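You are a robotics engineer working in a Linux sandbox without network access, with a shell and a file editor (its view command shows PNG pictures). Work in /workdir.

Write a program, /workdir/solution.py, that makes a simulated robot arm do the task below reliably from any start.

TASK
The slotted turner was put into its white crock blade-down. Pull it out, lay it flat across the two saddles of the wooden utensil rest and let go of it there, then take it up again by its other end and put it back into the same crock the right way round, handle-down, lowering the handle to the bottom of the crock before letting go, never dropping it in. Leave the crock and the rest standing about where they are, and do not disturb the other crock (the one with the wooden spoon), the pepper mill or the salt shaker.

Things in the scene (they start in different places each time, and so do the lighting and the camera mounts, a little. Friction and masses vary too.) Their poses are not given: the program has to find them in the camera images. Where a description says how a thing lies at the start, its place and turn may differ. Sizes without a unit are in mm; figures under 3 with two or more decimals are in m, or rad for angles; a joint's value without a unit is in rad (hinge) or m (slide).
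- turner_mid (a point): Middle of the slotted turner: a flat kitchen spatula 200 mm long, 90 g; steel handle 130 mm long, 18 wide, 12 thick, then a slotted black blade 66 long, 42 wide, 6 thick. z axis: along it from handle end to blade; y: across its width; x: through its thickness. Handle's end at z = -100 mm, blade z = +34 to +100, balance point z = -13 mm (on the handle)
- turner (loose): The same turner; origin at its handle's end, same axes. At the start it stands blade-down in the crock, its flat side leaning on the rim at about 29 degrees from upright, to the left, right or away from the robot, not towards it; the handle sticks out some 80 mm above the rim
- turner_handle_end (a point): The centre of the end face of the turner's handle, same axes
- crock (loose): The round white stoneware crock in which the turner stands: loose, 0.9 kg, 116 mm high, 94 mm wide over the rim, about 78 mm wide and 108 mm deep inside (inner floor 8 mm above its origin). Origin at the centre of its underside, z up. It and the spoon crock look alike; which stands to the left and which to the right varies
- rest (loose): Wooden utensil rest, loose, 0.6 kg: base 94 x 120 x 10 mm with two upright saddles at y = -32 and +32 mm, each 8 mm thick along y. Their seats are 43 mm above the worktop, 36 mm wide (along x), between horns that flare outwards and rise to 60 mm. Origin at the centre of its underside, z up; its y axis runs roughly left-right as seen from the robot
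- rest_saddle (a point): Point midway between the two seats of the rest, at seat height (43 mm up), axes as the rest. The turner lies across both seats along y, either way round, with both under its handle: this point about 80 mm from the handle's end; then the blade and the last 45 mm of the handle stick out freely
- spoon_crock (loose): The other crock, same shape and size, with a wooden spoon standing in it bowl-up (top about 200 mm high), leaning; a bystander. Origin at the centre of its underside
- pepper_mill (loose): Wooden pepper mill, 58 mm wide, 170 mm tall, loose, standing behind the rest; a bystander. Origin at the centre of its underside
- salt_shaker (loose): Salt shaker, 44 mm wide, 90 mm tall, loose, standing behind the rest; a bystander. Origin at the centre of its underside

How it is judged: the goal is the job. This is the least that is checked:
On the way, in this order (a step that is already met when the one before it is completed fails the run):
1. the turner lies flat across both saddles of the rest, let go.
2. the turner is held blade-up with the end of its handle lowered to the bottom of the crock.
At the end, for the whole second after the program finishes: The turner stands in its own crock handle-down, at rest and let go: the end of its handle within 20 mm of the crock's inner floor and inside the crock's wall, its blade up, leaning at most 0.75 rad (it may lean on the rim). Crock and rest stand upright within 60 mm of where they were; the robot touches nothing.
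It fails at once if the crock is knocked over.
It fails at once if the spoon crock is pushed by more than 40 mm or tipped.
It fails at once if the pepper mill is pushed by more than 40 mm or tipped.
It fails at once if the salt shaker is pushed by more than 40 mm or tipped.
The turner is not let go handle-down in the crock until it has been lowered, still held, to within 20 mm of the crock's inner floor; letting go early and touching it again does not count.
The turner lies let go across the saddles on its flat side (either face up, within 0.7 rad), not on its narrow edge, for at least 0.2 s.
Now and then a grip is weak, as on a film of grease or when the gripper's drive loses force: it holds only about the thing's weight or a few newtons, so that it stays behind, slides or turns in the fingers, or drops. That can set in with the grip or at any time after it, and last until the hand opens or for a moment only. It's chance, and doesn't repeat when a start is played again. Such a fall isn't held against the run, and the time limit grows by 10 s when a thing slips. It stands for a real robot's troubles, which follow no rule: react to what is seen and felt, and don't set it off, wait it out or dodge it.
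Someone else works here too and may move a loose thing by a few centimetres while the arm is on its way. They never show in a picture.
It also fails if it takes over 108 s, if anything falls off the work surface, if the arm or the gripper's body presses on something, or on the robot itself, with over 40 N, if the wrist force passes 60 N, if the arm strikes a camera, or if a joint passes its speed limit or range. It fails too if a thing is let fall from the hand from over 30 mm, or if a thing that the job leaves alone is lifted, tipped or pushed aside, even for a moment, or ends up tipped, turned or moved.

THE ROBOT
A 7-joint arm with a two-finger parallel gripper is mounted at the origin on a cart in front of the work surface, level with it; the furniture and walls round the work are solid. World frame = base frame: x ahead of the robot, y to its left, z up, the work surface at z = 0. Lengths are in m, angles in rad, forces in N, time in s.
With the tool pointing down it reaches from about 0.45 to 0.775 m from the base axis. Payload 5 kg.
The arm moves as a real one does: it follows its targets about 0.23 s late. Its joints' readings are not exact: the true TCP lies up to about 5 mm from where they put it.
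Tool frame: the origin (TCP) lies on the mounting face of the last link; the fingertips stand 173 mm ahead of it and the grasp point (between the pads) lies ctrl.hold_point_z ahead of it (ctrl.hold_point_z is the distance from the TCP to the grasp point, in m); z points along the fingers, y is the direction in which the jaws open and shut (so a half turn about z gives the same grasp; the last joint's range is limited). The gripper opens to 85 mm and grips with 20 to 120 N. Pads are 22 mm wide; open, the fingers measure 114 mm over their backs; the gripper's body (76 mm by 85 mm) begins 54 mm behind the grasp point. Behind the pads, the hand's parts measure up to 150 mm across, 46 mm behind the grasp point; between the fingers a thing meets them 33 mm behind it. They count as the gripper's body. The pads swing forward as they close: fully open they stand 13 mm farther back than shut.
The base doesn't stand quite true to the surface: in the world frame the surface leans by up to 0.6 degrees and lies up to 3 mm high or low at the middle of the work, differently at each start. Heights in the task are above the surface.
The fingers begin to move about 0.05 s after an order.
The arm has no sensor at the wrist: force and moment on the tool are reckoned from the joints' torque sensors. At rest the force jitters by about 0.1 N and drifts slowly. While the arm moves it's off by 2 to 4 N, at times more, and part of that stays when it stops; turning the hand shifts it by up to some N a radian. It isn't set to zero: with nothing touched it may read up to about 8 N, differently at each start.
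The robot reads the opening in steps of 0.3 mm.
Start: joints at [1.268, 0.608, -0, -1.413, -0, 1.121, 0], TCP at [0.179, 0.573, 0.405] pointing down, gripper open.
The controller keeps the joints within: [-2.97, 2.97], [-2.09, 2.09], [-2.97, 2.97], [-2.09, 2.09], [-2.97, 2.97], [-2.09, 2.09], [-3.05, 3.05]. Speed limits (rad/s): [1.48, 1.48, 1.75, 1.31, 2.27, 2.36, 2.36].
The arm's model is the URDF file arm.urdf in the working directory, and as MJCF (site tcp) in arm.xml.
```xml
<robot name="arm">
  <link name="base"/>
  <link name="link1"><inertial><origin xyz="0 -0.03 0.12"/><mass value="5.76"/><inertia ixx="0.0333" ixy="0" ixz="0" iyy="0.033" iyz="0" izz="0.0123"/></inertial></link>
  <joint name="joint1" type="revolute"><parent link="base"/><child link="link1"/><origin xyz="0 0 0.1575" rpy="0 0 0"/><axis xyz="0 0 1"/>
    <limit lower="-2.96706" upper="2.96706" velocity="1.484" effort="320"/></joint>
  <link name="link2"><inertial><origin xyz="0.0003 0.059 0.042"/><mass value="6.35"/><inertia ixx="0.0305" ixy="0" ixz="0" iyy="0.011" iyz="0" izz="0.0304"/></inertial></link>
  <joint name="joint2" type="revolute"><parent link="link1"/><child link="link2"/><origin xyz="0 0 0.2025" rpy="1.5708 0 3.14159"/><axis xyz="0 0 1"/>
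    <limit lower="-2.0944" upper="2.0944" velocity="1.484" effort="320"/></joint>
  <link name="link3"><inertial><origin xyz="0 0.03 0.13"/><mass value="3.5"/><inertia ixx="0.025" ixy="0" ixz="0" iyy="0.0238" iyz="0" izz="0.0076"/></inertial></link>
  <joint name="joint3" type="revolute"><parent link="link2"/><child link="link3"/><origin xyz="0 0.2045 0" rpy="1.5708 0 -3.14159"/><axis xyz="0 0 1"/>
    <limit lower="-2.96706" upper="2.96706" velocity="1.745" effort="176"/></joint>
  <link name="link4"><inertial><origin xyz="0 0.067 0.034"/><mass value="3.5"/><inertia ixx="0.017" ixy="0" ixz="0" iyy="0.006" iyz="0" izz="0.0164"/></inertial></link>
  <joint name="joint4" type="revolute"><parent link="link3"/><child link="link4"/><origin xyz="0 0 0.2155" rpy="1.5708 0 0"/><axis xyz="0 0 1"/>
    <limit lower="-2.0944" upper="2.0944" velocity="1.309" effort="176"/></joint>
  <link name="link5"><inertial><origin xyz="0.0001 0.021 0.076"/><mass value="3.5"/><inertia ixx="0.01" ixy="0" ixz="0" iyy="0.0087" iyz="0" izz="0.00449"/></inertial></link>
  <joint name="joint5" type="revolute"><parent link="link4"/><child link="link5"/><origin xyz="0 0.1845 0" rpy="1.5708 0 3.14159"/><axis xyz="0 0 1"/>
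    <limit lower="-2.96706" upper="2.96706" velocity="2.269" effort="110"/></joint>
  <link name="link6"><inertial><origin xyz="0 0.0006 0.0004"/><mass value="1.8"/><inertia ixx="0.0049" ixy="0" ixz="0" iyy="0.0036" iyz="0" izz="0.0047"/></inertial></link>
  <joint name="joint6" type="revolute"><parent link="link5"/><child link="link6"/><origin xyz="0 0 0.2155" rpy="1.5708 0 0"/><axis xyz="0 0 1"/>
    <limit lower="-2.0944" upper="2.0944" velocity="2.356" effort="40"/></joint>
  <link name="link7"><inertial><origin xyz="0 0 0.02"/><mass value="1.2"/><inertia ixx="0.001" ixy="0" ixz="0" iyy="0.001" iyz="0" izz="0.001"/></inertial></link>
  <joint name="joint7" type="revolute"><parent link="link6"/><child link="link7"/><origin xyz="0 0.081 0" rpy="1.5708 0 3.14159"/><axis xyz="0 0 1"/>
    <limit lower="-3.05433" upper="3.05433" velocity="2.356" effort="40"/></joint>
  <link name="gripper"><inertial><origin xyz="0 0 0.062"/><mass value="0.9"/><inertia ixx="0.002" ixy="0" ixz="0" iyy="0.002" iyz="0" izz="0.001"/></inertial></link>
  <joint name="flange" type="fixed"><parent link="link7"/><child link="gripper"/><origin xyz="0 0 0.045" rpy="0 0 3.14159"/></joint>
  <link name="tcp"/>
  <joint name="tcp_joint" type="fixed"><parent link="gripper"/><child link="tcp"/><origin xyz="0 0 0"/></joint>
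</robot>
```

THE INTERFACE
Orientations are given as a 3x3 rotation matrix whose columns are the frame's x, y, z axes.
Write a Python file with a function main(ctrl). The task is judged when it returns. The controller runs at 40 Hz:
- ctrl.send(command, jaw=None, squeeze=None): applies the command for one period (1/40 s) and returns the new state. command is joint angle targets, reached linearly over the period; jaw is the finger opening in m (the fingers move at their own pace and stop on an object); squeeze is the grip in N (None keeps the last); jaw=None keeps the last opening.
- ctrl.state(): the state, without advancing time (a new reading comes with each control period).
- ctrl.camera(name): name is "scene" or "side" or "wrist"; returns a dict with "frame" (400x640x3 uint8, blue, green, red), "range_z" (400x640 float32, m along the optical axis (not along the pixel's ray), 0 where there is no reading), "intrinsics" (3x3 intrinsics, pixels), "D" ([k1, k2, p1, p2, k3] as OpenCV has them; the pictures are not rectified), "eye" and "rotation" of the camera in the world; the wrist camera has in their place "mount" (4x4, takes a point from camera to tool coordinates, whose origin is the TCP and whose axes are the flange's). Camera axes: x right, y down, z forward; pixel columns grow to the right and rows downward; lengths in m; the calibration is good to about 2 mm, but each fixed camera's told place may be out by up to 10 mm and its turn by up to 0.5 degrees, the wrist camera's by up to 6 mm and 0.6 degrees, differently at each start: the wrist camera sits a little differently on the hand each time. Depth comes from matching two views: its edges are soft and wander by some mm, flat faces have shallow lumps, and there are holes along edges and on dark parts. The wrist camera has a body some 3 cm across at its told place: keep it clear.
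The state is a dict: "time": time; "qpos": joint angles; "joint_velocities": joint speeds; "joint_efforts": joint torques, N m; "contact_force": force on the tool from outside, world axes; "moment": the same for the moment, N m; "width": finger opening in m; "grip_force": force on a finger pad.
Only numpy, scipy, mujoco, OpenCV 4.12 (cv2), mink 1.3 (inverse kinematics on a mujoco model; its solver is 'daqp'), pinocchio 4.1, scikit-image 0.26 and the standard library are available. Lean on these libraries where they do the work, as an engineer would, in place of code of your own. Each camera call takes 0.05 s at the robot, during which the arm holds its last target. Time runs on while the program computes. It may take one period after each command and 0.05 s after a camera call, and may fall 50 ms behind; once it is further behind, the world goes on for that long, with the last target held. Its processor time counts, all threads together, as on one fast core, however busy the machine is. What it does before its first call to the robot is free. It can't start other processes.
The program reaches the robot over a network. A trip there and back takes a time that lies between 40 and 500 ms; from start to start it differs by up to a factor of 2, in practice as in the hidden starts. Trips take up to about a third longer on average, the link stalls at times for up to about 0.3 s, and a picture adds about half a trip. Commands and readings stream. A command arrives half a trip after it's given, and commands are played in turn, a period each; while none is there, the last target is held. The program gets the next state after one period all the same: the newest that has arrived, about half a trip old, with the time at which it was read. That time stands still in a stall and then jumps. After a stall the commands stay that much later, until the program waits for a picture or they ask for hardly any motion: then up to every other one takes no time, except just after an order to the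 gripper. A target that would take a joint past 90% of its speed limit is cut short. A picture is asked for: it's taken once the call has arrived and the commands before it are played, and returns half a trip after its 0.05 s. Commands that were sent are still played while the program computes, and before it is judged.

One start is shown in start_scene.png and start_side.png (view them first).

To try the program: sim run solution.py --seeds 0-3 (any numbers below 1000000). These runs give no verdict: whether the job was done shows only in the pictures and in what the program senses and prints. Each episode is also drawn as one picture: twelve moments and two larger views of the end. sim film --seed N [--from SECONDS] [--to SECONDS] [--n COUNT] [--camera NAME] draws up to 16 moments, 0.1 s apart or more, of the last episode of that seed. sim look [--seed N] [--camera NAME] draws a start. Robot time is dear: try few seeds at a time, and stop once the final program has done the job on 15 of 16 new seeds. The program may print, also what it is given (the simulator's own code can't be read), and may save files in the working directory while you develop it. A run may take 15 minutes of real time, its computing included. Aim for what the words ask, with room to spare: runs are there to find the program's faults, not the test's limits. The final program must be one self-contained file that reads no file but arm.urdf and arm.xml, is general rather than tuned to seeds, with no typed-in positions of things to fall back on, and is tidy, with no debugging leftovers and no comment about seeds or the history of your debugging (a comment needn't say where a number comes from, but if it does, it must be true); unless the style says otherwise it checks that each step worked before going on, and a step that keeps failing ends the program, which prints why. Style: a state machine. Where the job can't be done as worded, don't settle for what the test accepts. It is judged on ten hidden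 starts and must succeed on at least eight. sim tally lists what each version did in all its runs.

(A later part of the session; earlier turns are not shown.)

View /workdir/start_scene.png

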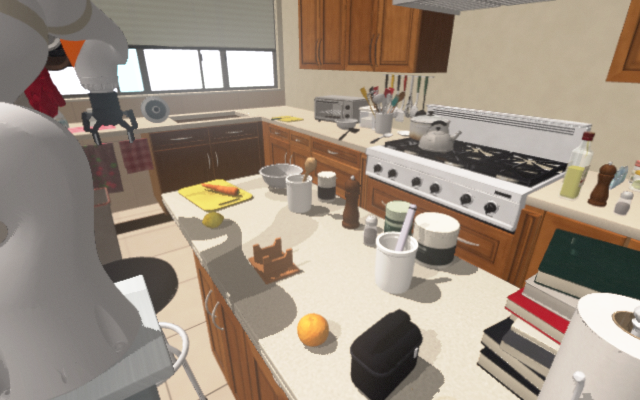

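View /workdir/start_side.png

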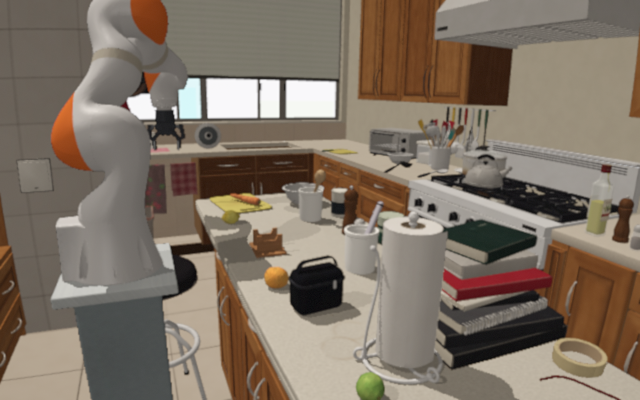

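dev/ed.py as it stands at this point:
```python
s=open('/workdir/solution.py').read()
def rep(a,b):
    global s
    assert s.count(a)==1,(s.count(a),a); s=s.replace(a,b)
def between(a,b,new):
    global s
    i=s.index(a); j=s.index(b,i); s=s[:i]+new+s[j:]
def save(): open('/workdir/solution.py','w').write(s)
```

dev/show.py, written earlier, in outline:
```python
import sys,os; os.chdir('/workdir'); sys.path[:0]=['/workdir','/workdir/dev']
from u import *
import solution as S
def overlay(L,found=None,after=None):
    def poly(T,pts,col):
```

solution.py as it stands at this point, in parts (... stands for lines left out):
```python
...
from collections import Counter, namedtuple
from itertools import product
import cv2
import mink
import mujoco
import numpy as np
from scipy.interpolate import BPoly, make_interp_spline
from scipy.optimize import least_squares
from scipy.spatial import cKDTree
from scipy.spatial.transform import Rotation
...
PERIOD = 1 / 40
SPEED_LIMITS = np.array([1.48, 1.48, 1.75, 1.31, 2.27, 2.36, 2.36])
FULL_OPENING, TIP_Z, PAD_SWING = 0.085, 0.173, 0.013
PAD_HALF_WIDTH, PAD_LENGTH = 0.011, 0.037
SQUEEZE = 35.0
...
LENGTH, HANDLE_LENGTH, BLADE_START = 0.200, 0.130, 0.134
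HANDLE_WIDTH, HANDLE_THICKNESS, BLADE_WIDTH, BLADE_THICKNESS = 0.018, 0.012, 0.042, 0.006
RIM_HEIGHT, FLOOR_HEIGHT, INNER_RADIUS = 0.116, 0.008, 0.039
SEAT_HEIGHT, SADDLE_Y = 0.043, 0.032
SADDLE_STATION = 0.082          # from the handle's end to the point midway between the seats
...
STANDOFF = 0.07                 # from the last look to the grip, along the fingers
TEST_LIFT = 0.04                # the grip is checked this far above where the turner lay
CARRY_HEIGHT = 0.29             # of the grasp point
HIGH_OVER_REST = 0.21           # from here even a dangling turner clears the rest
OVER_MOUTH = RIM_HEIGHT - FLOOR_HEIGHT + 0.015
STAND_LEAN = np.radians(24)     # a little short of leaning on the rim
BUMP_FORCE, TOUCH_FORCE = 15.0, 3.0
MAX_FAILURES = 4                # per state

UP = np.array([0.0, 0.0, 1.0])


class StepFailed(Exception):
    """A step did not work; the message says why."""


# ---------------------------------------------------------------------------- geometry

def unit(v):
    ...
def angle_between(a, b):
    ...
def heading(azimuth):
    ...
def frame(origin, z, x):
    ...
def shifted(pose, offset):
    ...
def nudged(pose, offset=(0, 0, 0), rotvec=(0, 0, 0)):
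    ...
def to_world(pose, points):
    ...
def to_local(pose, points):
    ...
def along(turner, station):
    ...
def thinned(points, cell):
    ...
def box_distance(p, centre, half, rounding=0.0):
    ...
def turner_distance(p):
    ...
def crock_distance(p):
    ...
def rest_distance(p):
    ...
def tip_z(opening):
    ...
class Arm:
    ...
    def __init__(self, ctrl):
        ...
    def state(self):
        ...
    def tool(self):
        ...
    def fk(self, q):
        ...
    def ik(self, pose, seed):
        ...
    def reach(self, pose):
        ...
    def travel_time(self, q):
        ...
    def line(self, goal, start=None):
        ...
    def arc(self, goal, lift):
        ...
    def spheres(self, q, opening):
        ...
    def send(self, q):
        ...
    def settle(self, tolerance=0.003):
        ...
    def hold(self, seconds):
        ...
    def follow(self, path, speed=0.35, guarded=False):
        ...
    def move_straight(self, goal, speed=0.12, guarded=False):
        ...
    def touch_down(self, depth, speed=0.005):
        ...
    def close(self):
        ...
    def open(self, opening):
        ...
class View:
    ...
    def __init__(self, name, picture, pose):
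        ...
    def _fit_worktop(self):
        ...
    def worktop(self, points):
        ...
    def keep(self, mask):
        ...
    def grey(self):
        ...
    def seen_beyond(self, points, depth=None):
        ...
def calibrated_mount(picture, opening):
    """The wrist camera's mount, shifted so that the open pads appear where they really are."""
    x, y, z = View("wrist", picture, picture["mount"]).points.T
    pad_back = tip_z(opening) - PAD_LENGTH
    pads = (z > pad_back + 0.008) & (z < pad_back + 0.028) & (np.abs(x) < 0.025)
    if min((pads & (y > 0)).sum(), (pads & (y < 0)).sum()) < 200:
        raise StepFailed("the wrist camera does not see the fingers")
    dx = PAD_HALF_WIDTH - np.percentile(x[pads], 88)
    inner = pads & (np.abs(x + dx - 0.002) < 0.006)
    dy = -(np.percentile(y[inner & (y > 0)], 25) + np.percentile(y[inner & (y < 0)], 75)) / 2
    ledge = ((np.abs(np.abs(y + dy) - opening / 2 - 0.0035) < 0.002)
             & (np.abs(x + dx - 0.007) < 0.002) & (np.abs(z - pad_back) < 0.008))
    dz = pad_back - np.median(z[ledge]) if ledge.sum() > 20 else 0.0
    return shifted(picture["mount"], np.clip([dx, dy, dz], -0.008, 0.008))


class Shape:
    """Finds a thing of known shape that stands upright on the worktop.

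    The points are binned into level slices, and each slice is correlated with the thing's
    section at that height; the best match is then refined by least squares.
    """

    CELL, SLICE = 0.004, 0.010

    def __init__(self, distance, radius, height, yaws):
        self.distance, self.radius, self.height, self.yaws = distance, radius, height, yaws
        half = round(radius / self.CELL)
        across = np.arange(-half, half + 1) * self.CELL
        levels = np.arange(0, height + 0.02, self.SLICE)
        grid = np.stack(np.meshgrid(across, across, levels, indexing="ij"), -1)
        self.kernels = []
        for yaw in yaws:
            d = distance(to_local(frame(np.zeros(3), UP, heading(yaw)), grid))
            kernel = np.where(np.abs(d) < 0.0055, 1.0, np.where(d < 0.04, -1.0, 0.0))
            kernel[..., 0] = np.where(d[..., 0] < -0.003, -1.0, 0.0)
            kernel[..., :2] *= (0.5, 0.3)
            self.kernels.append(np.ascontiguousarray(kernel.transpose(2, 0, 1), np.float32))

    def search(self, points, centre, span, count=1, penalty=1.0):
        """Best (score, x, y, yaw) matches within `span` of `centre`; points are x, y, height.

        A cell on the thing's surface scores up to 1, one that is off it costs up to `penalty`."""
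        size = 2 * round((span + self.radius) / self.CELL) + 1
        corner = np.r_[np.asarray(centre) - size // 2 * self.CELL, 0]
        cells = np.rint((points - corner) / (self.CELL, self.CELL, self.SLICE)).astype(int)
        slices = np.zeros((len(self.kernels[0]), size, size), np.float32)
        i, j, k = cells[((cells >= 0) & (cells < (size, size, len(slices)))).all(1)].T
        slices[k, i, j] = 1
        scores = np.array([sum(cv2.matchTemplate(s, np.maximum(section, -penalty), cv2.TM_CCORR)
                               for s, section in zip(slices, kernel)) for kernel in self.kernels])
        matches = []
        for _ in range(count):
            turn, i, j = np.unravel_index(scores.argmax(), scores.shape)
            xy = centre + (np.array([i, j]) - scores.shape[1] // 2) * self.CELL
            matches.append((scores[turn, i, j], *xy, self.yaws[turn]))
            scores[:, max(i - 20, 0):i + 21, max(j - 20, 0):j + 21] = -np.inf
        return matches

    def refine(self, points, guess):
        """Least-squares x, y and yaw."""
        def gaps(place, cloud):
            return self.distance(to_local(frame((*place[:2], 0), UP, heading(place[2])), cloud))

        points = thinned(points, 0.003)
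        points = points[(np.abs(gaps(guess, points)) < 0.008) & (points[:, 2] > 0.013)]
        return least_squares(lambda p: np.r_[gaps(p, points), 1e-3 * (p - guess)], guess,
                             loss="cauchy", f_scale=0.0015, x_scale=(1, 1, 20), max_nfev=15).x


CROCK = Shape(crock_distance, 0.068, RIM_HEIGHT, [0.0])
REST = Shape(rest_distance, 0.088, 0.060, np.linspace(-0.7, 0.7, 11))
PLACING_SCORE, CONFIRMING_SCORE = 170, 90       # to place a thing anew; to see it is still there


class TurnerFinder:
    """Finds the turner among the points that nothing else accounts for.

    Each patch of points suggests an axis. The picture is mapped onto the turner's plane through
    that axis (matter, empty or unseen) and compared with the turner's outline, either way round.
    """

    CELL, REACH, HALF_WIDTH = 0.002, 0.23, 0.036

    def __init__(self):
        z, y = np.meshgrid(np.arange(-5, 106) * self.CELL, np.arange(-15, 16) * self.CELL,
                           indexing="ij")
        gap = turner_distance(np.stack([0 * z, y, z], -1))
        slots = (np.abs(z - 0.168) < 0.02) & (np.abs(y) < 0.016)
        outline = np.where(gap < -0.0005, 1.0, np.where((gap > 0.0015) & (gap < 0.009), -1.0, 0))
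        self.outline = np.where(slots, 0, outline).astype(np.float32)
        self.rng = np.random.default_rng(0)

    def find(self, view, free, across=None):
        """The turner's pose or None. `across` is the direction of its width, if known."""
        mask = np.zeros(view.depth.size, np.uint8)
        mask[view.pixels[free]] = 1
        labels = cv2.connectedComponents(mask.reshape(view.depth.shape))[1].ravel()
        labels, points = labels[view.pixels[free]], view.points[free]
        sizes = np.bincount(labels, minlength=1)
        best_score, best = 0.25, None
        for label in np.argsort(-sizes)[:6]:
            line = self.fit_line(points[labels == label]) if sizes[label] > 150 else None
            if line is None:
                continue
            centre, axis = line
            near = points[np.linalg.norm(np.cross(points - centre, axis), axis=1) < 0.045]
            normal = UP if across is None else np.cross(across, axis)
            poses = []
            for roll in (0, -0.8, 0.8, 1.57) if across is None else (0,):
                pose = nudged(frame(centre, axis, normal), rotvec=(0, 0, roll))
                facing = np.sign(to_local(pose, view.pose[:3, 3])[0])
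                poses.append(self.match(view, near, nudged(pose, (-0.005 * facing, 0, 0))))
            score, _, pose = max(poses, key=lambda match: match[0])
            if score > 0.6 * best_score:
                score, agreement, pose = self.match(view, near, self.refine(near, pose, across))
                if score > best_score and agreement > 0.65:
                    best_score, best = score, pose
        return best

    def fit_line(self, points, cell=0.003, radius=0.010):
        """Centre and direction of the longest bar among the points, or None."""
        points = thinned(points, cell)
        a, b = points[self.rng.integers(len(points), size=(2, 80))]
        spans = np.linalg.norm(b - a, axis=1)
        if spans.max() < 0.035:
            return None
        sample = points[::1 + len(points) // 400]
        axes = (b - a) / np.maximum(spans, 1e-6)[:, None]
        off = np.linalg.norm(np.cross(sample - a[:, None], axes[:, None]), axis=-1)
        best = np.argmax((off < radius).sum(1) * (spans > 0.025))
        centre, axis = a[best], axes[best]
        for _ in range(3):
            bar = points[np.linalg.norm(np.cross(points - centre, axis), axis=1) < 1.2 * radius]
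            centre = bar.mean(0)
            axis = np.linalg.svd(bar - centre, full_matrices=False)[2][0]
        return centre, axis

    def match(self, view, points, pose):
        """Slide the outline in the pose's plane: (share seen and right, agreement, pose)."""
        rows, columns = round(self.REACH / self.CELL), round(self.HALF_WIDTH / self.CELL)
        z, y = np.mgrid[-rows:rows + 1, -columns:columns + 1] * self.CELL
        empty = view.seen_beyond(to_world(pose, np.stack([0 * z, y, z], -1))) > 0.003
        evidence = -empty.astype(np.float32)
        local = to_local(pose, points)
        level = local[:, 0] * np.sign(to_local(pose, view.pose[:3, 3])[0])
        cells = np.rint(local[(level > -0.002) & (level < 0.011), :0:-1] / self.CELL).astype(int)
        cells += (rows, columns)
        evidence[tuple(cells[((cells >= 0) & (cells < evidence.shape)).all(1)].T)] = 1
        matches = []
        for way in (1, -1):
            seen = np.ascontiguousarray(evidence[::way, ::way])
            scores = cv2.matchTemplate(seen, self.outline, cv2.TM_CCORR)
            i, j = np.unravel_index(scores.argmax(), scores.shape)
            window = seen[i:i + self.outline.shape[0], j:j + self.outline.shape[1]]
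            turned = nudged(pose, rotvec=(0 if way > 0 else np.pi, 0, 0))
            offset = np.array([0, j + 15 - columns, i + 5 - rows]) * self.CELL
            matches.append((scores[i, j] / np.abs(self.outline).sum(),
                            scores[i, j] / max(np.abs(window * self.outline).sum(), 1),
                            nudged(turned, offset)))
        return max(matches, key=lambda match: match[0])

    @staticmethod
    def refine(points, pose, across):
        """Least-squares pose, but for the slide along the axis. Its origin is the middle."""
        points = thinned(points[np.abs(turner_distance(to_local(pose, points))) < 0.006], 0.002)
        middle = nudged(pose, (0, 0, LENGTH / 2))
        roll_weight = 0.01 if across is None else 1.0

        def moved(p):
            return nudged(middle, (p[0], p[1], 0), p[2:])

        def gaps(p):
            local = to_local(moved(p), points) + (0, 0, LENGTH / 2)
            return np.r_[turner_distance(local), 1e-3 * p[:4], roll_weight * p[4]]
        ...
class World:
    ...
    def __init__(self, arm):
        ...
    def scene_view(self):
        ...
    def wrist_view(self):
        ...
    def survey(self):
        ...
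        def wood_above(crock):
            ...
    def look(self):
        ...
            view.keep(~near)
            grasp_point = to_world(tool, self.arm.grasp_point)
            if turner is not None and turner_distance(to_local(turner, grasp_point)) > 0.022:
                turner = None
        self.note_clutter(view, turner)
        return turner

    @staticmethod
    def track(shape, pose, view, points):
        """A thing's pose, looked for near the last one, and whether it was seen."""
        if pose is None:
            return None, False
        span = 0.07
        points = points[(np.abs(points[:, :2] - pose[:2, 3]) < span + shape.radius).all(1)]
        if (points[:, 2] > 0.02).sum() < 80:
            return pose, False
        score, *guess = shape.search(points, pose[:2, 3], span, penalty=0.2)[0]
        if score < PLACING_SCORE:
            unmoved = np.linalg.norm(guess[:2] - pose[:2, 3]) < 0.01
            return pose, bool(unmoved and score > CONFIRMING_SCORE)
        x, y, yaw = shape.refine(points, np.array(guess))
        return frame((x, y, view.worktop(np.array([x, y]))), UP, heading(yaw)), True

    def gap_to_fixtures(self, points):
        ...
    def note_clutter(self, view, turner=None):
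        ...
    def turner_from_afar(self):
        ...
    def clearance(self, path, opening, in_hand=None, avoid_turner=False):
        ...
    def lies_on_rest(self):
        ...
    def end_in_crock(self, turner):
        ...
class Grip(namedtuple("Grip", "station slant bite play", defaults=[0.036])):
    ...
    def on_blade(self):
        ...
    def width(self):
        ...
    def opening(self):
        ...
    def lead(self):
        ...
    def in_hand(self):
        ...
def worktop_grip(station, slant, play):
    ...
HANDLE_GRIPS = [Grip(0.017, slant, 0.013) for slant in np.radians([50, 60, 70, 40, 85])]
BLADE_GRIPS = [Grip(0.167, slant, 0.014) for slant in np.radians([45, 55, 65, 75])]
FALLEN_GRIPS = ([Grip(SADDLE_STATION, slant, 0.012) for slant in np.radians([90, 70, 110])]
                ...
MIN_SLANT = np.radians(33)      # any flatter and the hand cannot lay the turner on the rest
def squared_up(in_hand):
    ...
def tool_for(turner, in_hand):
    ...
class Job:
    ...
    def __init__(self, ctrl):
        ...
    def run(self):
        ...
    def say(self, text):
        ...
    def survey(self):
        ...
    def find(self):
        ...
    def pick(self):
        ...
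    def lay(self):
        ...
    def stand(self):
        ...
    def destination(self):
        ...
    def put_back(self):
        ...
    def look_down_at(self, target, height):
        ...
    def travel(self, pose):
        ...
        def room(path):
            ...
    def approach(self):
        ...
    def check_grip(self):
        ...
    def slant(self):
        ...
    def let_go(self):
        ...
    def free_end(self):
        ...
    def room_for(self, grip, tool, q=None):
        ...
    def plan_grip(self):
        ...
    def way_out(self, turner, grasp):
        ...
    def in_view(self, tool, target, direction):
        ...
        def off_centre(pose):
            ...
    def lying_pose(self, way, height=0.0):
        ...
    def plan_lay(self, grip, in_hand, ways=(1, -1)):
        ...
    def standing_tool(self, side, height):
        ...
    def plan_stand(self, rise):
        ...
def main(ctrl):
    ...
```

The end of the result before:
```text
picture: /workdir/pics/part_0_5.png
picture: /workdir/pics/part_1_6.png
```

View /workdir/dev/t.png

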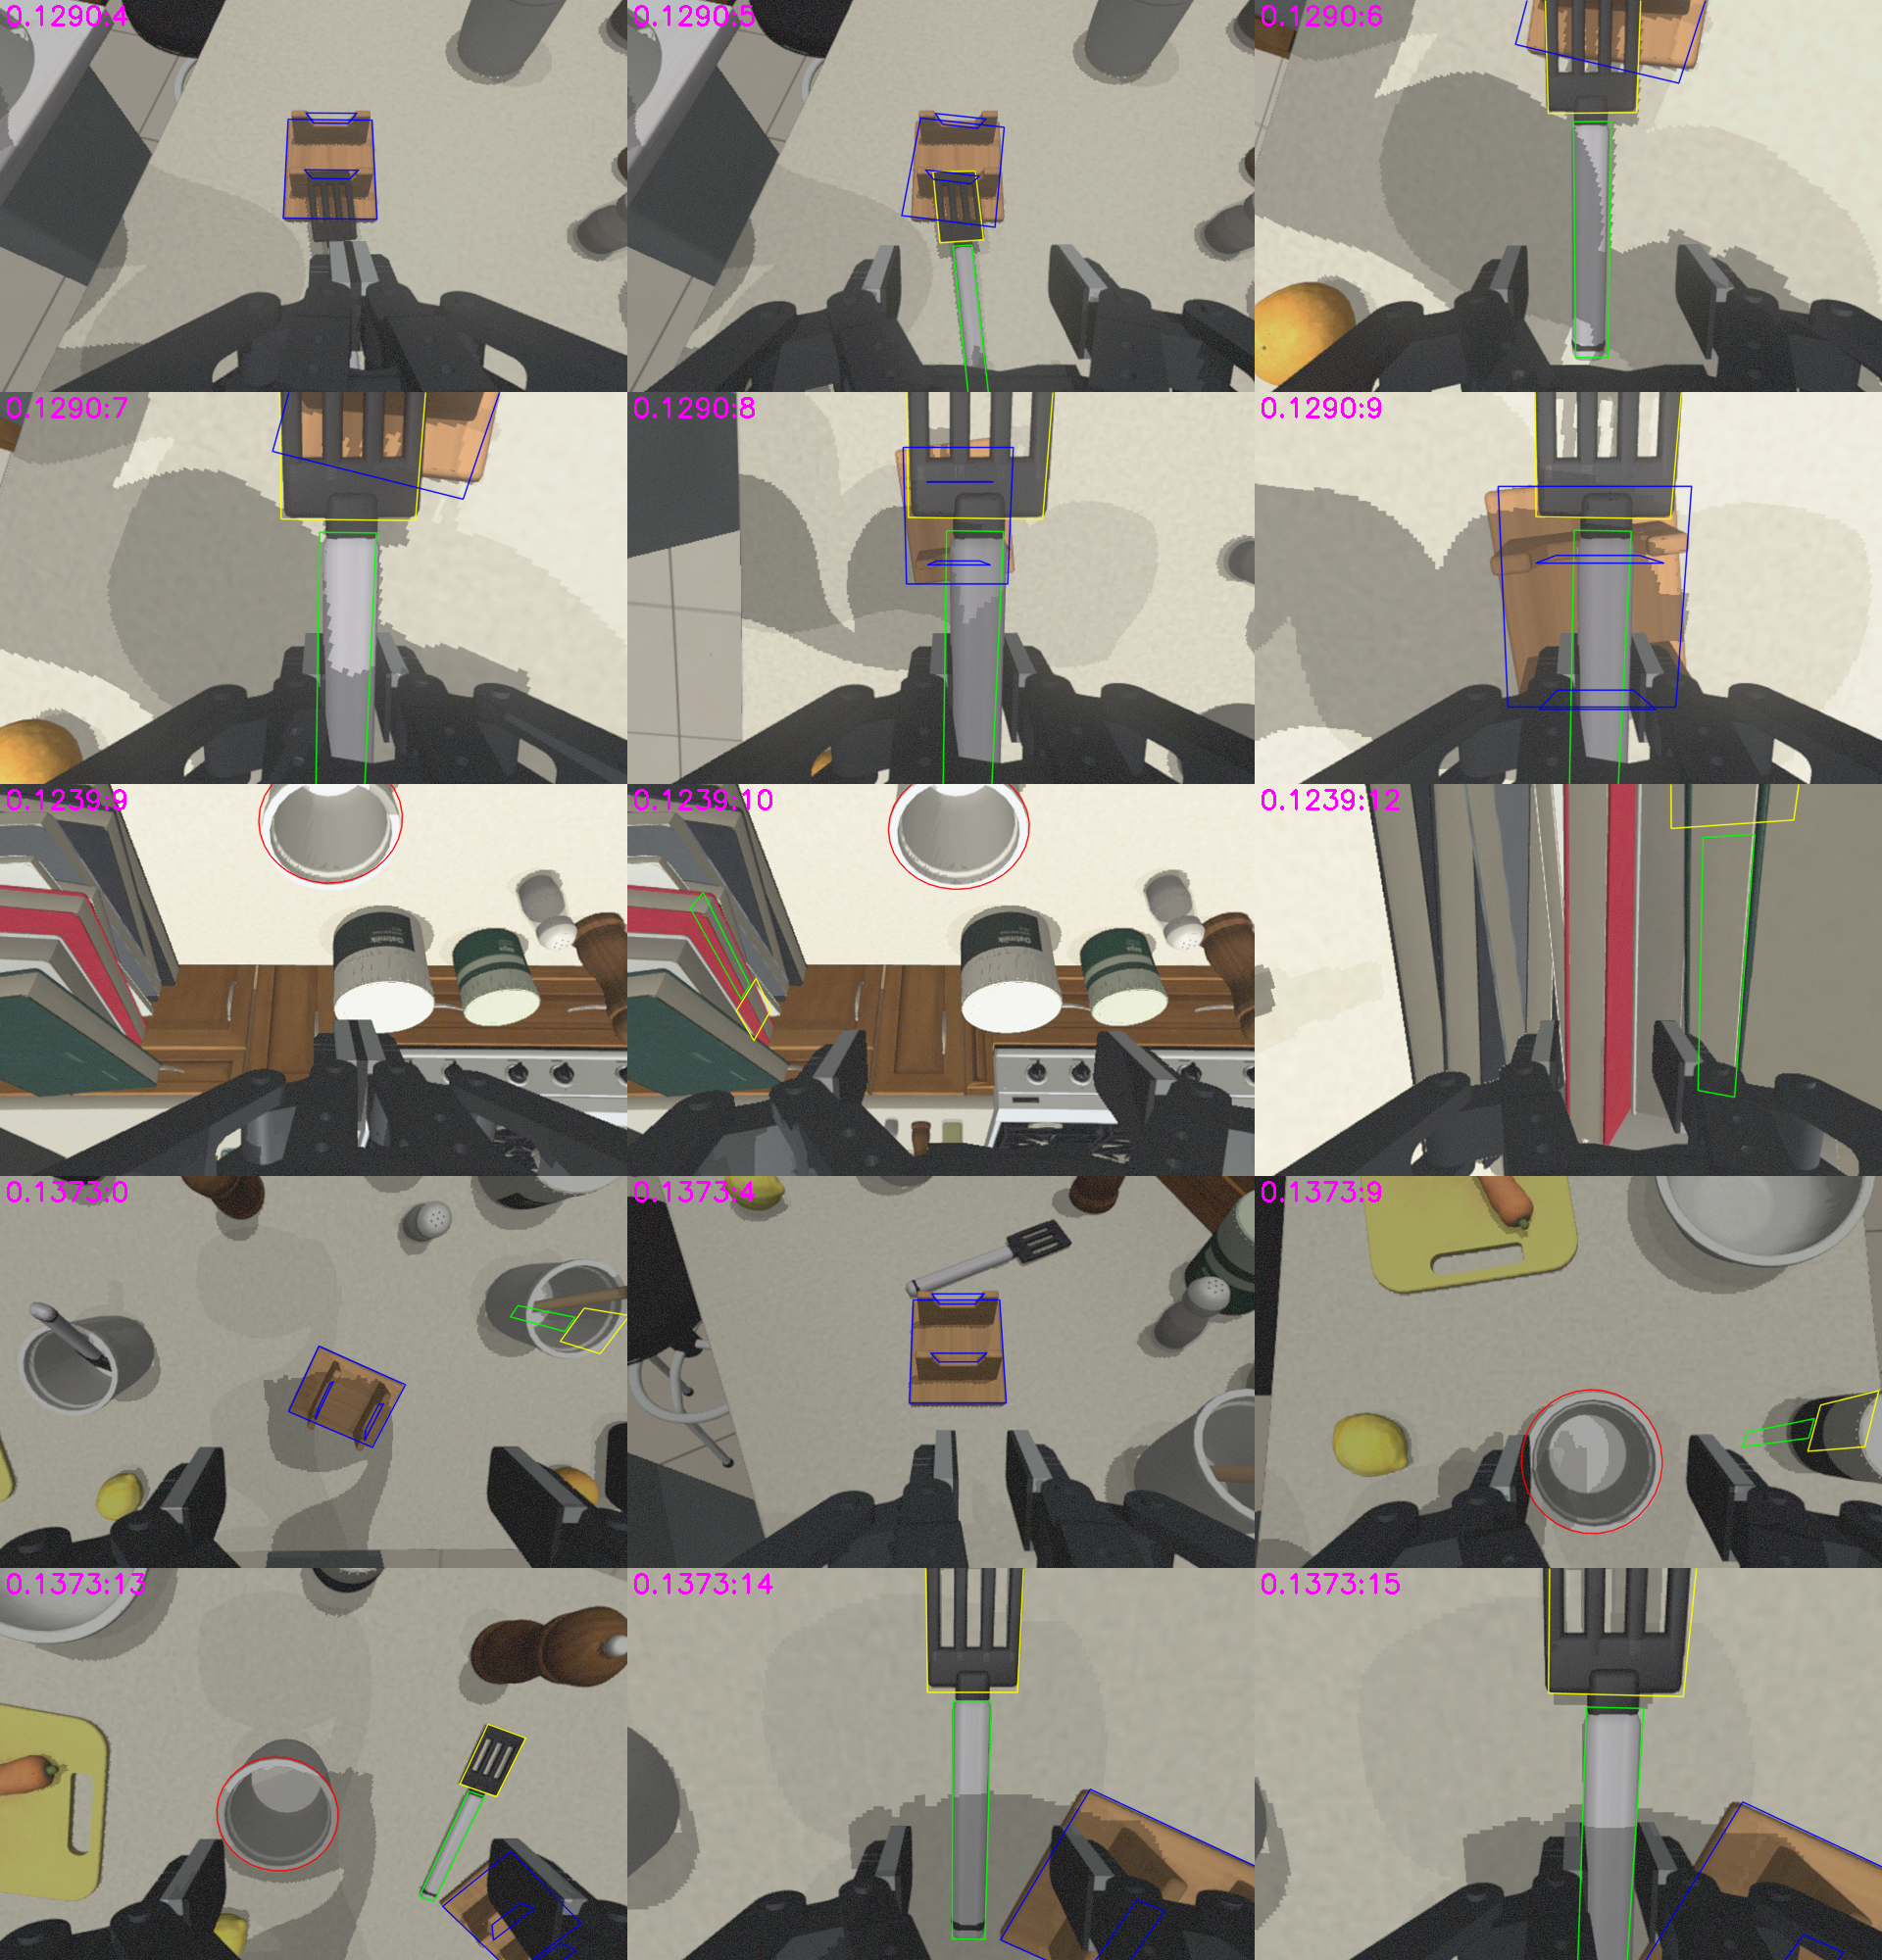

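```bash
cd /workdir; python - <<'E'
import sys; sys.path.insert(0,'dev')
from ed import *
between("    def refine(self, points, guess):","CROCK = Shape",'''    def refine(self, points, eye, guess):
        """Accurate x, y and yaw: the best of a fine grid round the guess, then least squares.

        The line of sight to each point must be free, which tells the two faces of a wall apart."""
        def local(place, cloud):
            return to_local(frame((*place[:2], 0), UP, heading(place[2])), cloud)

        def gaps(surface, before):
            return np.hstack([self.distance(surface), np.minimum(self.distance(before), 0)])

        points = thinned(points[points[:, 2] > 0.014], 0.003)
        points = points[np.abs(self.distance(local(guess, points))) < 0.009]
        points = points[::1 + len(points) // 300]
        sights = eye - points
        clouds = np.array([points, points + 0.003 * sights / np.linalg.norm(sights, axis=1)[:, None]])
        steps = np.linspace(-0.006, 0.006, 5)
        shifts = np.array([(x, y, 0) for x, y in product(steps, steps)])
        tries = []
        for turn in np.linspace(-0.12, 0.12, 5) if len(self.yaws) > 1 else [0.0]:
            place = guess + (0, 0, turn)
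            misfit = gaps(*local(place, clouds[:, None] - shifts[:, None]))
            costs = np.log1p((misfit / 0.002) ** 2).sum(1)
            tries.append((costs.min(), place + shifts[costs.argmin()]))
        start = min(tries, key=lambda tried: tried[0])[1]
        return least_squares(lambda p: np.r_[gaps(*local(p, clouds)), 1e-3 * (p - start)], start,
                             loss="cauchy", f_scale=0.0015, x_scale=(1, 1, 20), max_nfev=15).x


''')
rep("shape.refine(points, np.array(guess))","shape.refine(points, view.pose[:3, 3], np.array(guess))")
# turner evidence
rep('''        sizes = np.bincount(labels, minlength=1)
''','''        sizes = np.bincount(labels, minlength=1)
        brightness = view.colour.reshape(-1, 3)[view.pixels].max(1)
''')
rep("            near = points[np.linalg.norm(np.cross(points - centre, axis), axis=1) < 0.045]\n",
"""            close = np.linalg.norm(np.cross(view.points - centre, axis), axis=1) < 0.045
            near = view.points[close]
""")
rep('''                if score > best_score and agreement > 0.65:
''','''                DEBUG.append((score, agreement, *self.tones(near, brightness[close], pose), min(along(pose, 0)[2], along(pose, LENGTH)[2])))
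                if score > best_score and agreement > 0.65:
''')
rep("    def fit_line(self",'''    @staticmethod
    def tones(points, brightness, pose):
        local = to_local(pose, points)
        on = np.abs(turner_distance(local)) < 0.003
        h, b = on & (local[:, 2] < 0.125), on & (local[:, 2] > BLADE_START)
        return [np.percentile(brightness[k], p) if k.sum() > 20 else -1 for k, p in ((h, 50), (b, 50))] + [h.sum(), b.sum()]

    def fit_line(self''')
rep("UP = np.array([0.0, 0.0, 1.0])\n","UP = np.array([0.0, 0.0, 1.0])\nDEBUG = []\n")
save()
E
cat > dev/replay.py <<'E'
from show import *
import glob,time
np.set_printoptions(precision=2,suppress=True,linewidth=200)
class C:
    hold_point_z=.1547
    def state(s): return s.L['state']
    def camera(s,n): return s.L['pic']
    def send(s,*a,**k): return s.L['state']
def replay(f,cb):
    d=pickle.load(open(f,'rb')); c=C(); c.L=d['looks'][0]; S.View.rays.clear(); a=S.Arm(c); w=S.World(a)
    for i,L in enumerate(d['looks']):
        c.L=L; a.q=L['state']['qpos']
        for k,v in L['before'].items(): setattr(w,k,v)
        getattr(S,'DEBUG',[]).clear(); t=time.process_time(); T=w.look(); cb(i,L,w,T,time.process_time()-t)
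def pr(i,L,w,T,t):
    print(i,'%.2fs'%t,'C',(w.crock[:2,3]*1000).round(1) if w.crock_seen else '-','R',((w.rest[:2,3]*1000).round(1),round(float(np.degrees(np.arctan2(w.rest[1,0],w.rest[0,0]))),1)) if w.rest_seen else '-','H' if w.in_hand is not None else 'F',T is not None,L['found'] is not None,[np.round(x,2).tolist() for x in getattr(S,'DEBUG',[]) if x[0]>.2])
if __name__=='__main__':
    for f in sorted(glob.glob('dev/data/r_*')): print(f); replay(f,pr)
E
python dev/replay.py | sed 's/array//g'
```

```text
dev/data/r_0.1082.pkl
0 0.60s C - R (([503.5,  12.3]), 24.5) F False False [[0.25, 0.65, 98.0, 59.0, 329.0, 835.0, -0.08], [0.2, 0.44, 61.0, 58.0, 269.0, 876.0, -0.07], [0.25, 0.61, 69.0, 75.0, 290.0, 1444.0, -0.09], [0.25, 0.36, 69.0, 133.0, 252.0, 415.0, -0.06]]
1 0.45s C [617.6 269.2] R (([503.7,  12.3]), 24.4) F True True [[0.74, 0.92, 114.0, 21.0, 2412.0, 885.0, 0.01]]
2 0.55s C [614.2 270.5] R (([503.2,  13.2]), 25.5) F True True [[0.34, 0.72, 22.0, 68.0, 601.0, 4936.0, -0.09], [0.7, 0.91, 148.0, 29.0, 5435.0, 1519.0, 0.01]]
3 0.47s C [614.5 270.3] R (([503.1,  12.9]), 24.7) H True True [[0.6, 0.93, 146.0, 32.0, 11977.0, 2010.0, 0.05]]
4 0.44s C - R - H True True [[0.6, 0.96, 145.0, 30.0, 11885.0, 1650.0, 0.25]]
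5 0.47s C - R (([498.9,  11.1]), 24.3) H True True [[0.62, 0.95, 143.0, 30.0, 12029.0, 1955.0, 0.08]]
6 0.48s C - R (([498.5,  11.3]), 24.3) F True True [[0.74, 0.92, 145.0, 29.0, 4742.0, 1019.0, 0.04]]
7 0.46s C - R (([502.3,  12.2]), 24.3) F True True [[0.67, 0.91, 155.0, 40.0, 4910.0, 5996.0, 0.05]]
8 0.47s C - R (([501.9,  11.9]), 24.5) H True True [[0.46, 0.93, 162.0, 38.0, 8303.0, 11972.0, 0.09]]
9 0.48s C [613.5 269.9] R (([501.3,  12.4]), 25.1) H True True [[0.45, 0.95, 164.0, 43.0, 8134.0, 12241.0, 0.15]]
10 0.46s C - R (([501.2,  11.8]), 24.7) H True True [[0.46, 0.96, 183.0, 45.0, 8027.0, 12585.0, 0.13]]
11 0.48s C [612.9 268.7] R (([501.3,  11.7]), 24.7) H True True [[0.45, 0.91, 185.0, 43.0, 8302.0, 11425.0, 0.02]]
12 0.48s C [612.6 268.3] R (([501.7,  11.5]), 24.9) H True True [[0.44, 0.93, 123.0, 50.0, 8392.0, 11900.0, 0.01]]
13 0.61s C [613.5 268.6] R (([501.3,  12.1]), 24.6) F True True [[0.29, 0.58, 42.0, 133.0, 973.0, 6251.0, -0.09], [0.56, 0.89, 117.0, 52.0, 3117.0, 4166.0, 0.01], [0.45, 0.56, 193.0, 191.0, 728.0, 810.0, 0.01]]
dev/data/r_0.1150.pkl
0 0.57s C - R (([441.9,  51.2]), -1.3) F True False [[0.41, 0.48, 95.0, 79.0, 858.0, 667.0, 0.01], [0.25, 0.77, 46.0, 50.0, 542.0, 214.0, -0.04]]
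1 0.53s C [ 618.2 -214.3] R - F True True [[0.23, 0.67, 26.0, 25.0, 444.0, 1396.0, 0.08], [0.26, 0.5, 80.0, 70.0, 72.0, 2260.0, -0.11], [0.63, 0.83, 63.0, 24.0, 2059.0, 529.0, 0.01]]
2 0.50s C [ 616.  -218.4] R - F True True [[0.27, 0.53, 32.0, 99.0, 462.0, 3586.0, -0.09], [0.66, 0.91, 80.0, 26.0, 5840.0, 1209.0, 0.01]]
3 0.38s C [ 615.6 -218.3] R - H True True [[0.58, 0.94, 76.0, 25.0, 12530.0, 1702.0, 0.05]]
4 0.43s C - R - H True True [[0.59, 0.97, 162.0, 39.0, 12558.0, 1828.0, 0.25]]
5 0.47s C - R (([441. ,  47.5]), 0.3) H True True [[0.59, 0.95, 146.0, 35.0, 12693.0, 1620.0, 0.08]]
6 0.46s C - R (([441.2,  47.4]), 0.8) F True True [[0.71, 0.92, 146.0, 36.0, 4987.0, 1111.0, 0.04]]
7 0.50s C - R (([440.7,  48.2]), 0.6) F True True [[0.72, 0.92, 185.0, 82.0, 4561.0, 6955.0, 0.04]]
8 0.47s C - R (([440.4,  48.1]), 0.5) H True True [[0.48, 0.92, 189.0, 74.0, 7090.0, 13942.0, 0.08]]
9 0.41s C [ 614.6 -219.4] R - H True True [[0.47, 0.96, 104.0, 51.0, 7129.0, 14485.0, 0.14]]
10 0.42s C - R - H True True [[0.48, 0.95, 91.0, 44.0, 6915.0, 14090.0, 0.13]]
11 0.46s C [ 613.5 -217.8] R - H True True [[0.47, 0.95, 92.0, 45.0, 7174.0, 14185.0, 0.02]]
12 0.48s C [ 614.9 -218.1] R - H True True [[0.47, 0.94, 100.0, 48.0, 7361.0, 14406.0, 0.0]]
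13 0.68s C [ 614.2 -218.6] R - F True True [[0.45, 0.65, 112.0, 115.0, 1756.0, 2355.0, 0.07], [0.25, 0.39, 53.0, 132.0, 693.0, 4149.0, -0.08], [0.23, 0.53, 48.5, 102.0, 692.0, 3615.0, -0.1], [0.3, 0.58, 102.5, 107.0, 1532.0, 2153.0, 0.14], [0.62, 0.91, 171.0, 54.0, 3430.0, 4438.0, 0.01], [0.41, 0.53, 121.0, 124.0, 1718.0, 1955.0, 0.12]]
dev/data/r_0.1151.pkl
0 0.54s C - R (([435.1,  -0.3]), 12.1) F False False [[0.27, 0.61, 77.0, 77.0, 286.0, 849.0, -0.07], [0.21, 0.32, 79.0, 103.0, 517.0, 556.0, -0.03]]
1 0.48s C [610.7 235. ] R (([435.5,  -0.6]), 11.6) F True True [[0.75, 0.94, 67.0, 25.0, 2282.0, 935.0, 0.01]]
2 0.52s C [607.7 233.4] R (([432.5,  -3.9]), 11.3) F True True [[0.69, 0.88, 81.0, 24.0, 5648.0, 1366.0, 0.01]]
3 0.47s C [608.2 233.4] R (([432.4,  -3.8]), 11.2) H True True [[0.6, 0.95, 86.0, 25.0, 12164.0, 1862.0, 0.05]]
4 0.45s C [610.3 233.6] R - H True True [[0.66, 0.93, 138.0, 30.0, 10513.0, 1677.0, 0.23]]
5 0.29s C - R - H True True [[0.64, 0.92, 119.0, 34.0, 10263.0, 1956.0, 0.14]]
6 0.40s C [610.4 228.6] R - H True True [[0.67, 0.93, 79.0, 24.0, 10626.0, 1790.0, 0.05]]
7 0.40s C [610.1 228.7] R - H True True [[0.68, 0.95, 81.0, 24.0, 10630.0, 2141.0, 0.01]]
8 0.51s C [610.5 228.8] R - F True True [[0.73, 0.91, 106.0, 24.0, 4133.0, 1419.0, 0.01]]
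9 0.47s C [610.7 228.8] R - F True True [[0.69, 0.9, 107.0, 23.0, 5556.0, 1392.0, 0.01]]
10 0.39s C [610.3 228.5] R - H True True [[0.61, 0.95, 80.0, 25.0, 12088.0, 1929.0, 0.05]]
11 0.47s C [610.4 233. ] R - H True True [[0.59, 0.96, 139.0, 31.0, 11805.0, 1689.0, 0.26]]
12 0.46s C - R (([433.8,  -3.5]), 11.4) H True True [[0.6, 0.95, 128.0, 28.0, 12111.0, 1745.0, 0.09]]
13 0.45s C - R (([433.3,  -3.9]), 12.1) F True True [[0.72, 0.93, 129.0, 29.0, 5058.0, 998.0, 0.05]]
14 0.47s C - R (([433.5,  -3.1]), 11.9) F True True [[0.87, 0.92, 139.0, 32.0, 3763.0, 4782.0, 0.05]]
15 0.47s C - R (([432.6,  -3.5]), 11.7) H True True [[0.65, 0.95, 143.0, 33.0, 6370.0, 10122.0, 0.09]]
16 0.37s C [612.1 227.6] R - H True True [[0.62, 0.93, 98.0, 32.0, 6140.0, 9970.0, 0.15]]
17 0.44s C [610.6 228.1] R - H True True [[0.64, 0.93, 89.0, 29.0, 6459.0, 9759.0, 0.02]]
18 0.46s C [610.7 228. ] R - H True True [[0.64, 0.93, 89.0, 29.0, 6528.0, 9762.0, 0.01]]
19 0.48s C [611.4 227.8] R - F True True [[0.74, 0.94, 106.0, 29.0, 3031.0, 3059.0, 0.01]]
dev/data/r_0.1239.pkl
0 0.58s C - R (([464.5,  64.2]), -1.8) F False False [[0.2, 0.55, 75.0, 74.0, 404.0, 640.0, -0.08], [0.21, 0.33, 54.0, 57.0, 185.0, 1215.0, -0.07], [0.2, 0.43, -1.0, 112.0, 5.0, 739.0, -0.1]]
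1 0.48s C [ 576.2 -283.1] R - F True True [[0.28, 0.35, 26.0, -1.0, 1376.0, 0.0, 0.08], [0.25, 0.57, 98.5, 76.0, 74.0, 2065.0, -0.11], [0.69, 0.88, 102.0, 24.0, 1842.0, 618.0, 0.01]]
2 0.55s C [ 572.  -281.6] R - F True True [[0.38, 0.53, 62.0, 39.0, 1415.0, 664.0, 0.04], [0.24, 0.46, 27.0, 86.0, 714.0, 3935.0, -0.07], [0.22, 0.43, 29.0, 25.0, 757.0, 3023.0, 0.05], [0.68, 0.94, 110.0, 24.0, 5342.0, 1199.0, 0.01]]
3 0.36s C [ 572.2 -281.9] R - H True True [[0.55, 0.96, 88.0, 27.0, 11395.0, 970.0, 0.05]]
4 0.40s C - R (([464.7,  64.2]), -1.8) H True True [[0.54, 0.93, 186.0, 37.0, 11398.0, 1178.0, 0.26]]
5 0.47s C - R (([464. ,  61.9]), -2.5) H True True [[0.56, 0.92, 190.0, 38.0, 11544.0, 1320.0, 0.09]]
6 0.45s C - R (([464.4,  61.6]), -2.6) F True True [[0.68, 0.92, 187.0, 38.0, 4831.0, 1043.0, 0.05]]
7 0.46s C - R (([462. ,  62.7]), -2.8) F True True [[0.7, 0.92, 184.0, 56.0, 4113.0, 6320.0, 0.05]]
8 0.47s C - R (([462. ,  62.4]), -2.4) H True True [[0.45, 0.95, 207.0, 59.0, 6362.0, 12119.0, 0.08]]
9 0.22s C [ 571.6 -285.6] R - H False False []
10 0.65s C [ 571.7 -285.3] R - F False True [[0.41, 0.62, 75.0, 76.0, 1653.0, 2521.0, 0.05], [0.38, 0.49, 81.0, 79.0, 2171.0, 1061.0, 0.15], [0.26, 0.45, 36.0, 117.0, 299.0, 1877.0, -0.08], [0.25, 0.48, 41.0, 95.0, 189.0, 1547.0, -0.09], [0.27, 0.56, 101.0, 104.0, 105.0, 2121.0, -0.11]]
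11 0.63s C [ 571.7 -285.3] R - F False True [[0.37, 0.56, 75.0, 76.0, 1427.0, 2670.0, 0.05], [0.48, 0.6, 83.0, 79.0, 1089.0, 2768.0, 0.17], [0.25, 0.46, 35.0, 113.0, 357.0, 1525.0, -0.09], [0.24, 0.48, 40.0, 96.0, 133.0, 1620.0, -0.1], [0.29, 0.6, 93.0, 105.0, 83.0, 2112.0, -0.11], [0.43, 0.56, 114.0, 135.0, 2693.0, 1095.0, 0.11]]
12 0.62s C - R - F True True [[0.25, 0.39, 107.0, 103.0, 2716.0, 4917.0, -0.02], [0.34, 0.66, 106.0, 107.0, 10459.0, 1365.0, 0.17], [0.21, 0.49, 109.0, 109.0, 212.0, 210.0, 0.44], [0.4, 0.54, 110.0, 110.0, 8270.0, 10199.0, 0.11]]
13 0.66s C - R - F False True [[0.36, 0.54, 106.0, 98.0, 6660.0, 1283.0, 0.03], [0.31, 0.62, 93.0, 95.5, 7345.0, 3186.0, 0.14], [0.38, 0.5, 110.0, 110.0, 8310.0, 10160.0, 0.11]]
14 0.64s C - R - F False True [[0.3, 0.44, 108.0, 108.0, 3767.0, 8853.0, 0.02], [0.31, 0.61, 92.0, 95.0, 7094.0, 3562.0, 0.14], [0.38, 0.51, 110.0, 110.0, 8293.0, 10123.0, 0.11]]
dev/data/r_0.1290.pkl
0 0.60s C - R (([493.2,  -3.9]), 15.3) F False False [[0.24, 0.7, 71.0, 68.0, 279.0, 730.0, -0.08], [0.22, 0.48, 59.0, 145.0, 636.0, 289.0, -0.03], [0.21, 0.67, 53.0, 20.0, 276.0, 771.0, 0.0]]
1 0.49s C [644.5 208.4] R (([496.2,  -5. ]), 15.2) F True True [[0.75, 0.91, 68.0, 38.0, 2304.0, 956.0, 0.01]]
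2 0.57s C [641.2 208. ] R (([494. ,  -6.9]), 14.4) F True True [[0.7, 0.91, 85.0, 29.0, 5426.0, 1348.0, 0.01], [0.42, 0.6, 47.0, 54.0, 2722.0, 2468.0, -0.0]]
3 0.48s C [641.5 207.7] R (([493.5,  -7.2]), 15.1) H True True [[0.58, 0.94, 86.0, 28.0, 11234.0, 1577.0, 0.05]]
4 0.43s C [643.6 209.9] R (([494.8,  -4.7]), 14.4) H False False []
5 0.50s C [644.1 209.9] R (([495.1,  -4.7]), 14.5) F True True [[0.7, 0.86, 138.0, 44.0, 1937.0, 1725.0, 0.01]]
6 0.44s C - R - F True True [[0.72, 0.9, 101.0, 50.0, 6978.0, 5514.0, 0.01]]
7 0.45s C - R - H True True [[0.44, 0.96, 163.0, 52.0, 8949.0, 11502.0, 0.05]]
8 0.41s C - R - H True True [[0.44, 0.97, 101.0, 60.0, 9038.0, 11229.0, 0.26]]
9 0.46s C - R (([493.8,  -8.6]), 7.4) H True True [[0.44, 0.96, 118.0, 67.0, 9060.0, 11274.0, 0.09]]
dev/data/r_0.1369.pkl
0 0.60s C - R (([503.2,   4. ]), -15.6) F True False [[0.23, 0.69, 78.0, 81.5, 254.0, 1030.0, -0.07], [0.3, 0.73, 86.0, 89.0, 249.0, 787.0, -0.07], [0.23, 0.51, 72.0, 75.0, 275.0, 1088.0, -0.08]]
1 0.58s C - R (([503.2,   3.5]), -15.6) F False False [[0.21, 0.57, 78.0, 80.0, 261.0, 1049.0, -0.07], [0.22, 0.61, 99.0, 99.0, 301.0, 873.0, -0.07], [0.23, 0.54, 72.0, 75.0, 261.0, 1081.0, -0.09]]
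2 0.57s C [ 608.1 -288.5] R (([503.4,   3.7]), -15.6) F True True [[0.3, 0.41, 48.0, 50.0, 1363.0, 781.0, 0.09], [0.25, 0.55, 49.0, 83.0, 307.0, 2176.0, -0.08], [0.76, 0.91, 117.0, 59.0, 2321.0, 1088.0, 0.01]]
3 0.55s C [ 608.9 -291.6] R (([503.4,   3.7]), -15.6) F True True [[0.34, 0.81, 35.0, 84.0, 224.0, 3361.0, -0.1], [0.71, 0.93, 95.0, 48.0, 5713.0, 1778.0, 0.01]]
4 0.48s C [ 608.7 -291.4] R (([505.3,   1.4]), -15.4) H True True [[0.6, 0.95, 95.0, 50.0, 12105.0, 2468.0, 0.05]]
5 0.45s C [ 608.2 -287.9] R - H True True [[0.6, 0.96, 124.0, 44.0, 11891.0, 2360.0, 0.26]]
6 0.50s C - R (([502. ,   2.5]), -15.4) H True True [[0.6, 0.94, 132.0, 52.0, 12209.0, 2420.0, 0.09]]
7 0.45s C - R (([502.2,   2.9]), -15.1) F True True [[0.7, 0.87, 131.0, 53.0, 4861.0, 1488.0, 0.05]]
8 0.46s C - R (([503.2,   1.2]), -15.5) F True True [[0.87, 0.93, 145.0, 44.0, 3653.0, 6264.0, 0.05]]
9 0.47s C - R (([502.9,   1.1]), -15.7) H True True [[0.62, 0.9, 149.0, 39.0, 6003.0, 11790.0, 0.09]]
10 0.45s C [ 604.7 -290.3] R - H True True [[0.64, 0.95, 119.0, 40.0, 6133.0, 10695.0, 0.14]]
11 0.43s C [ 604.9 -290.4] R - H True True [[0.66, 0.95, 120.0, 37.0, 6087.0, 11046.0, 0.13]]
12 0.45s C [ 603.8 -290.2] R - H True True [[0.63, 0.89, 115.0, 46.0, 6161.0, 11681.0, 0.02]]
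13 0.45s C [ 603.9 -290.4] R - H True True [[0.64, 0.91, 114.0, 45.0, 6402.0, 12026.0, 0.01]]
14 0.56s C [ 603.9 -290. ] R - F True True [[0.31, 0.72, 234.0, 234.0, 659.0, 2624.0, 0.1], [0.33, 0.57, 100.0, 102.0, 931.0, 519.0, 0.01], [0.74, 0.91, 136.0, 59.0, 2839.0, 4146.0, 0.01]]
dev/data/r_0.1373.pkl
0 0.62s C - R (([527.8, -18.2]), -23.9) F True True [[0.25, 0.57, 63.0, 56.0, 347.0, 1037.0, -0.07], [0.26, 0.69, 61.0, 64.0, 349.0, 825.0, -0.09], [0.28, 0.5, 51.0, 55.0, 272.0, 1098.0, -0.08], [0.22, 0.53, 48.0, 50.0, 325.0, 1074.0, -0.08], [0.22, 0.44, 77.0, 77.5, 31.0, 874.0, -0.1]]
1 0.47s C [590.9 263.7] R (([530. , -18.1]), -25.2) F True True [[0.73, 0.89, 73.0, 20.0, 2274.0, 813.0, 0.01]]
2 0.47s C [588.4 259.3] R - F True True [[0.69, 0.94, 107.0, 24.0, 5685.0, 1219.0, 0.01]]
3 0.38s C [588.5 259.4] R - H True True [[0.58, 0.94, 95.0, 21.0, 12822.0, 1838.0, 0.05]]
4 0.38s C - R (([528. , -20.5]), -25.1) H False False []
5 0.25s C [592.7 258.9] R - H False False []
6 0.21s C [592.1 259.5] R - H False False []
7 0.27s C [591.  261.6] R - H False False []
8 0.23s C [590.9 261.5] R - H False False []
9 0.49s C [591.1 261.2] R - F True True [[0.33, 0.67, 21.0, 48.0, 300.0, 3439.0, -0.09]]
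10 0.48s C [590.8 261.2] R - F True True [[0.39, 0.78, 18.0, 48.0, 349.0, 3644.0, -0.09]]
11 0.45s C [591.  261.2] R - F True True [[0.35, 0.75, 20.0, 48.0, 292.0, 3334.0, -0.09]]
12 0.46s C [591.1 261.2] R - F False False [[0.33, 0.63, 53.0, 18.0, 1069.0, 1955.0, 0.01]]
13 0.52s C [591.3 261.5] R (([528.2, -20.6]), -25.1) F True True [[0.89, 0.95, 134.0, 31.0, 1945.0, 1565.0, 0.0]]
14 0.45s C - R (([528.2, -20.6]), -25.1) F True True [[0.83, 0.98, 89.0, 41.0, 7742.0, 7245.0, 0.01]]
15 0.44s C - R - H True True [[0.47, 0.94, 103.0, 42.0, 9899.0, 10370.0, 0.05]]
16 0.44s C - R (([528.2, -20.6]), -25.1) H True True [[0.46, 0.96, 101.0, 45.0, 9758.0, 10557.0, 0.26]]
17 0.46s C - R (([526.6, -19.7]), -24.8) H True True [[0.46, 0.95, 112.0, 49.0, 9962.0, 11078.0, 0.09]]
18 0.46s C - R (([526.5, -19.4]), -24.7) F True True [[0.75, 0.91, 124.0, 47.0, 5889.0, 4638.0, 0.05]]
19 0.47s C - R (([526.3, -20.1]), -24.4) F True True [[0.86, 0.91, 144.0, 31.0, 3634.0, 5068.0, 0.05]]
20 0.47s C - R (([525.8, -20.1]), -24.7) H True True [[0.63, 0.94, 151.0, 34.0, 6217.0, 11023.0, 0.09]]
21 0.39s C [593.5 259.3] R - H True True [[0.61, 0.94, 97.0, 26.0, 6289.0, 9812.0, 0.15]]
22 0.38s C [593.4 259. ] R - H True True [[0.62, 0.94, 102.0, 27.0, 6052.0, 9996.0, 0.13]]
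23 0.45s C [591.9 257.8] R - H True True [[0.62, 0.93, 93.0, 25.0, 6303.0, 10328.0, 0.02]]
24 0.41s C [591.8 257.6] R - H True True [[0.61, 0.92, 96.0, 26.0, 6311.0, 9969.0, 0.01]]
25 0.53s C [592.7 258.5] R - F True True [[0.39, 0.76, 23.0, 77.0, 426.0, 4015.0, -0.09], [0.74, 0.91, 110.0, 26.0, 3072.0, 3218.0, 0.01]]
```

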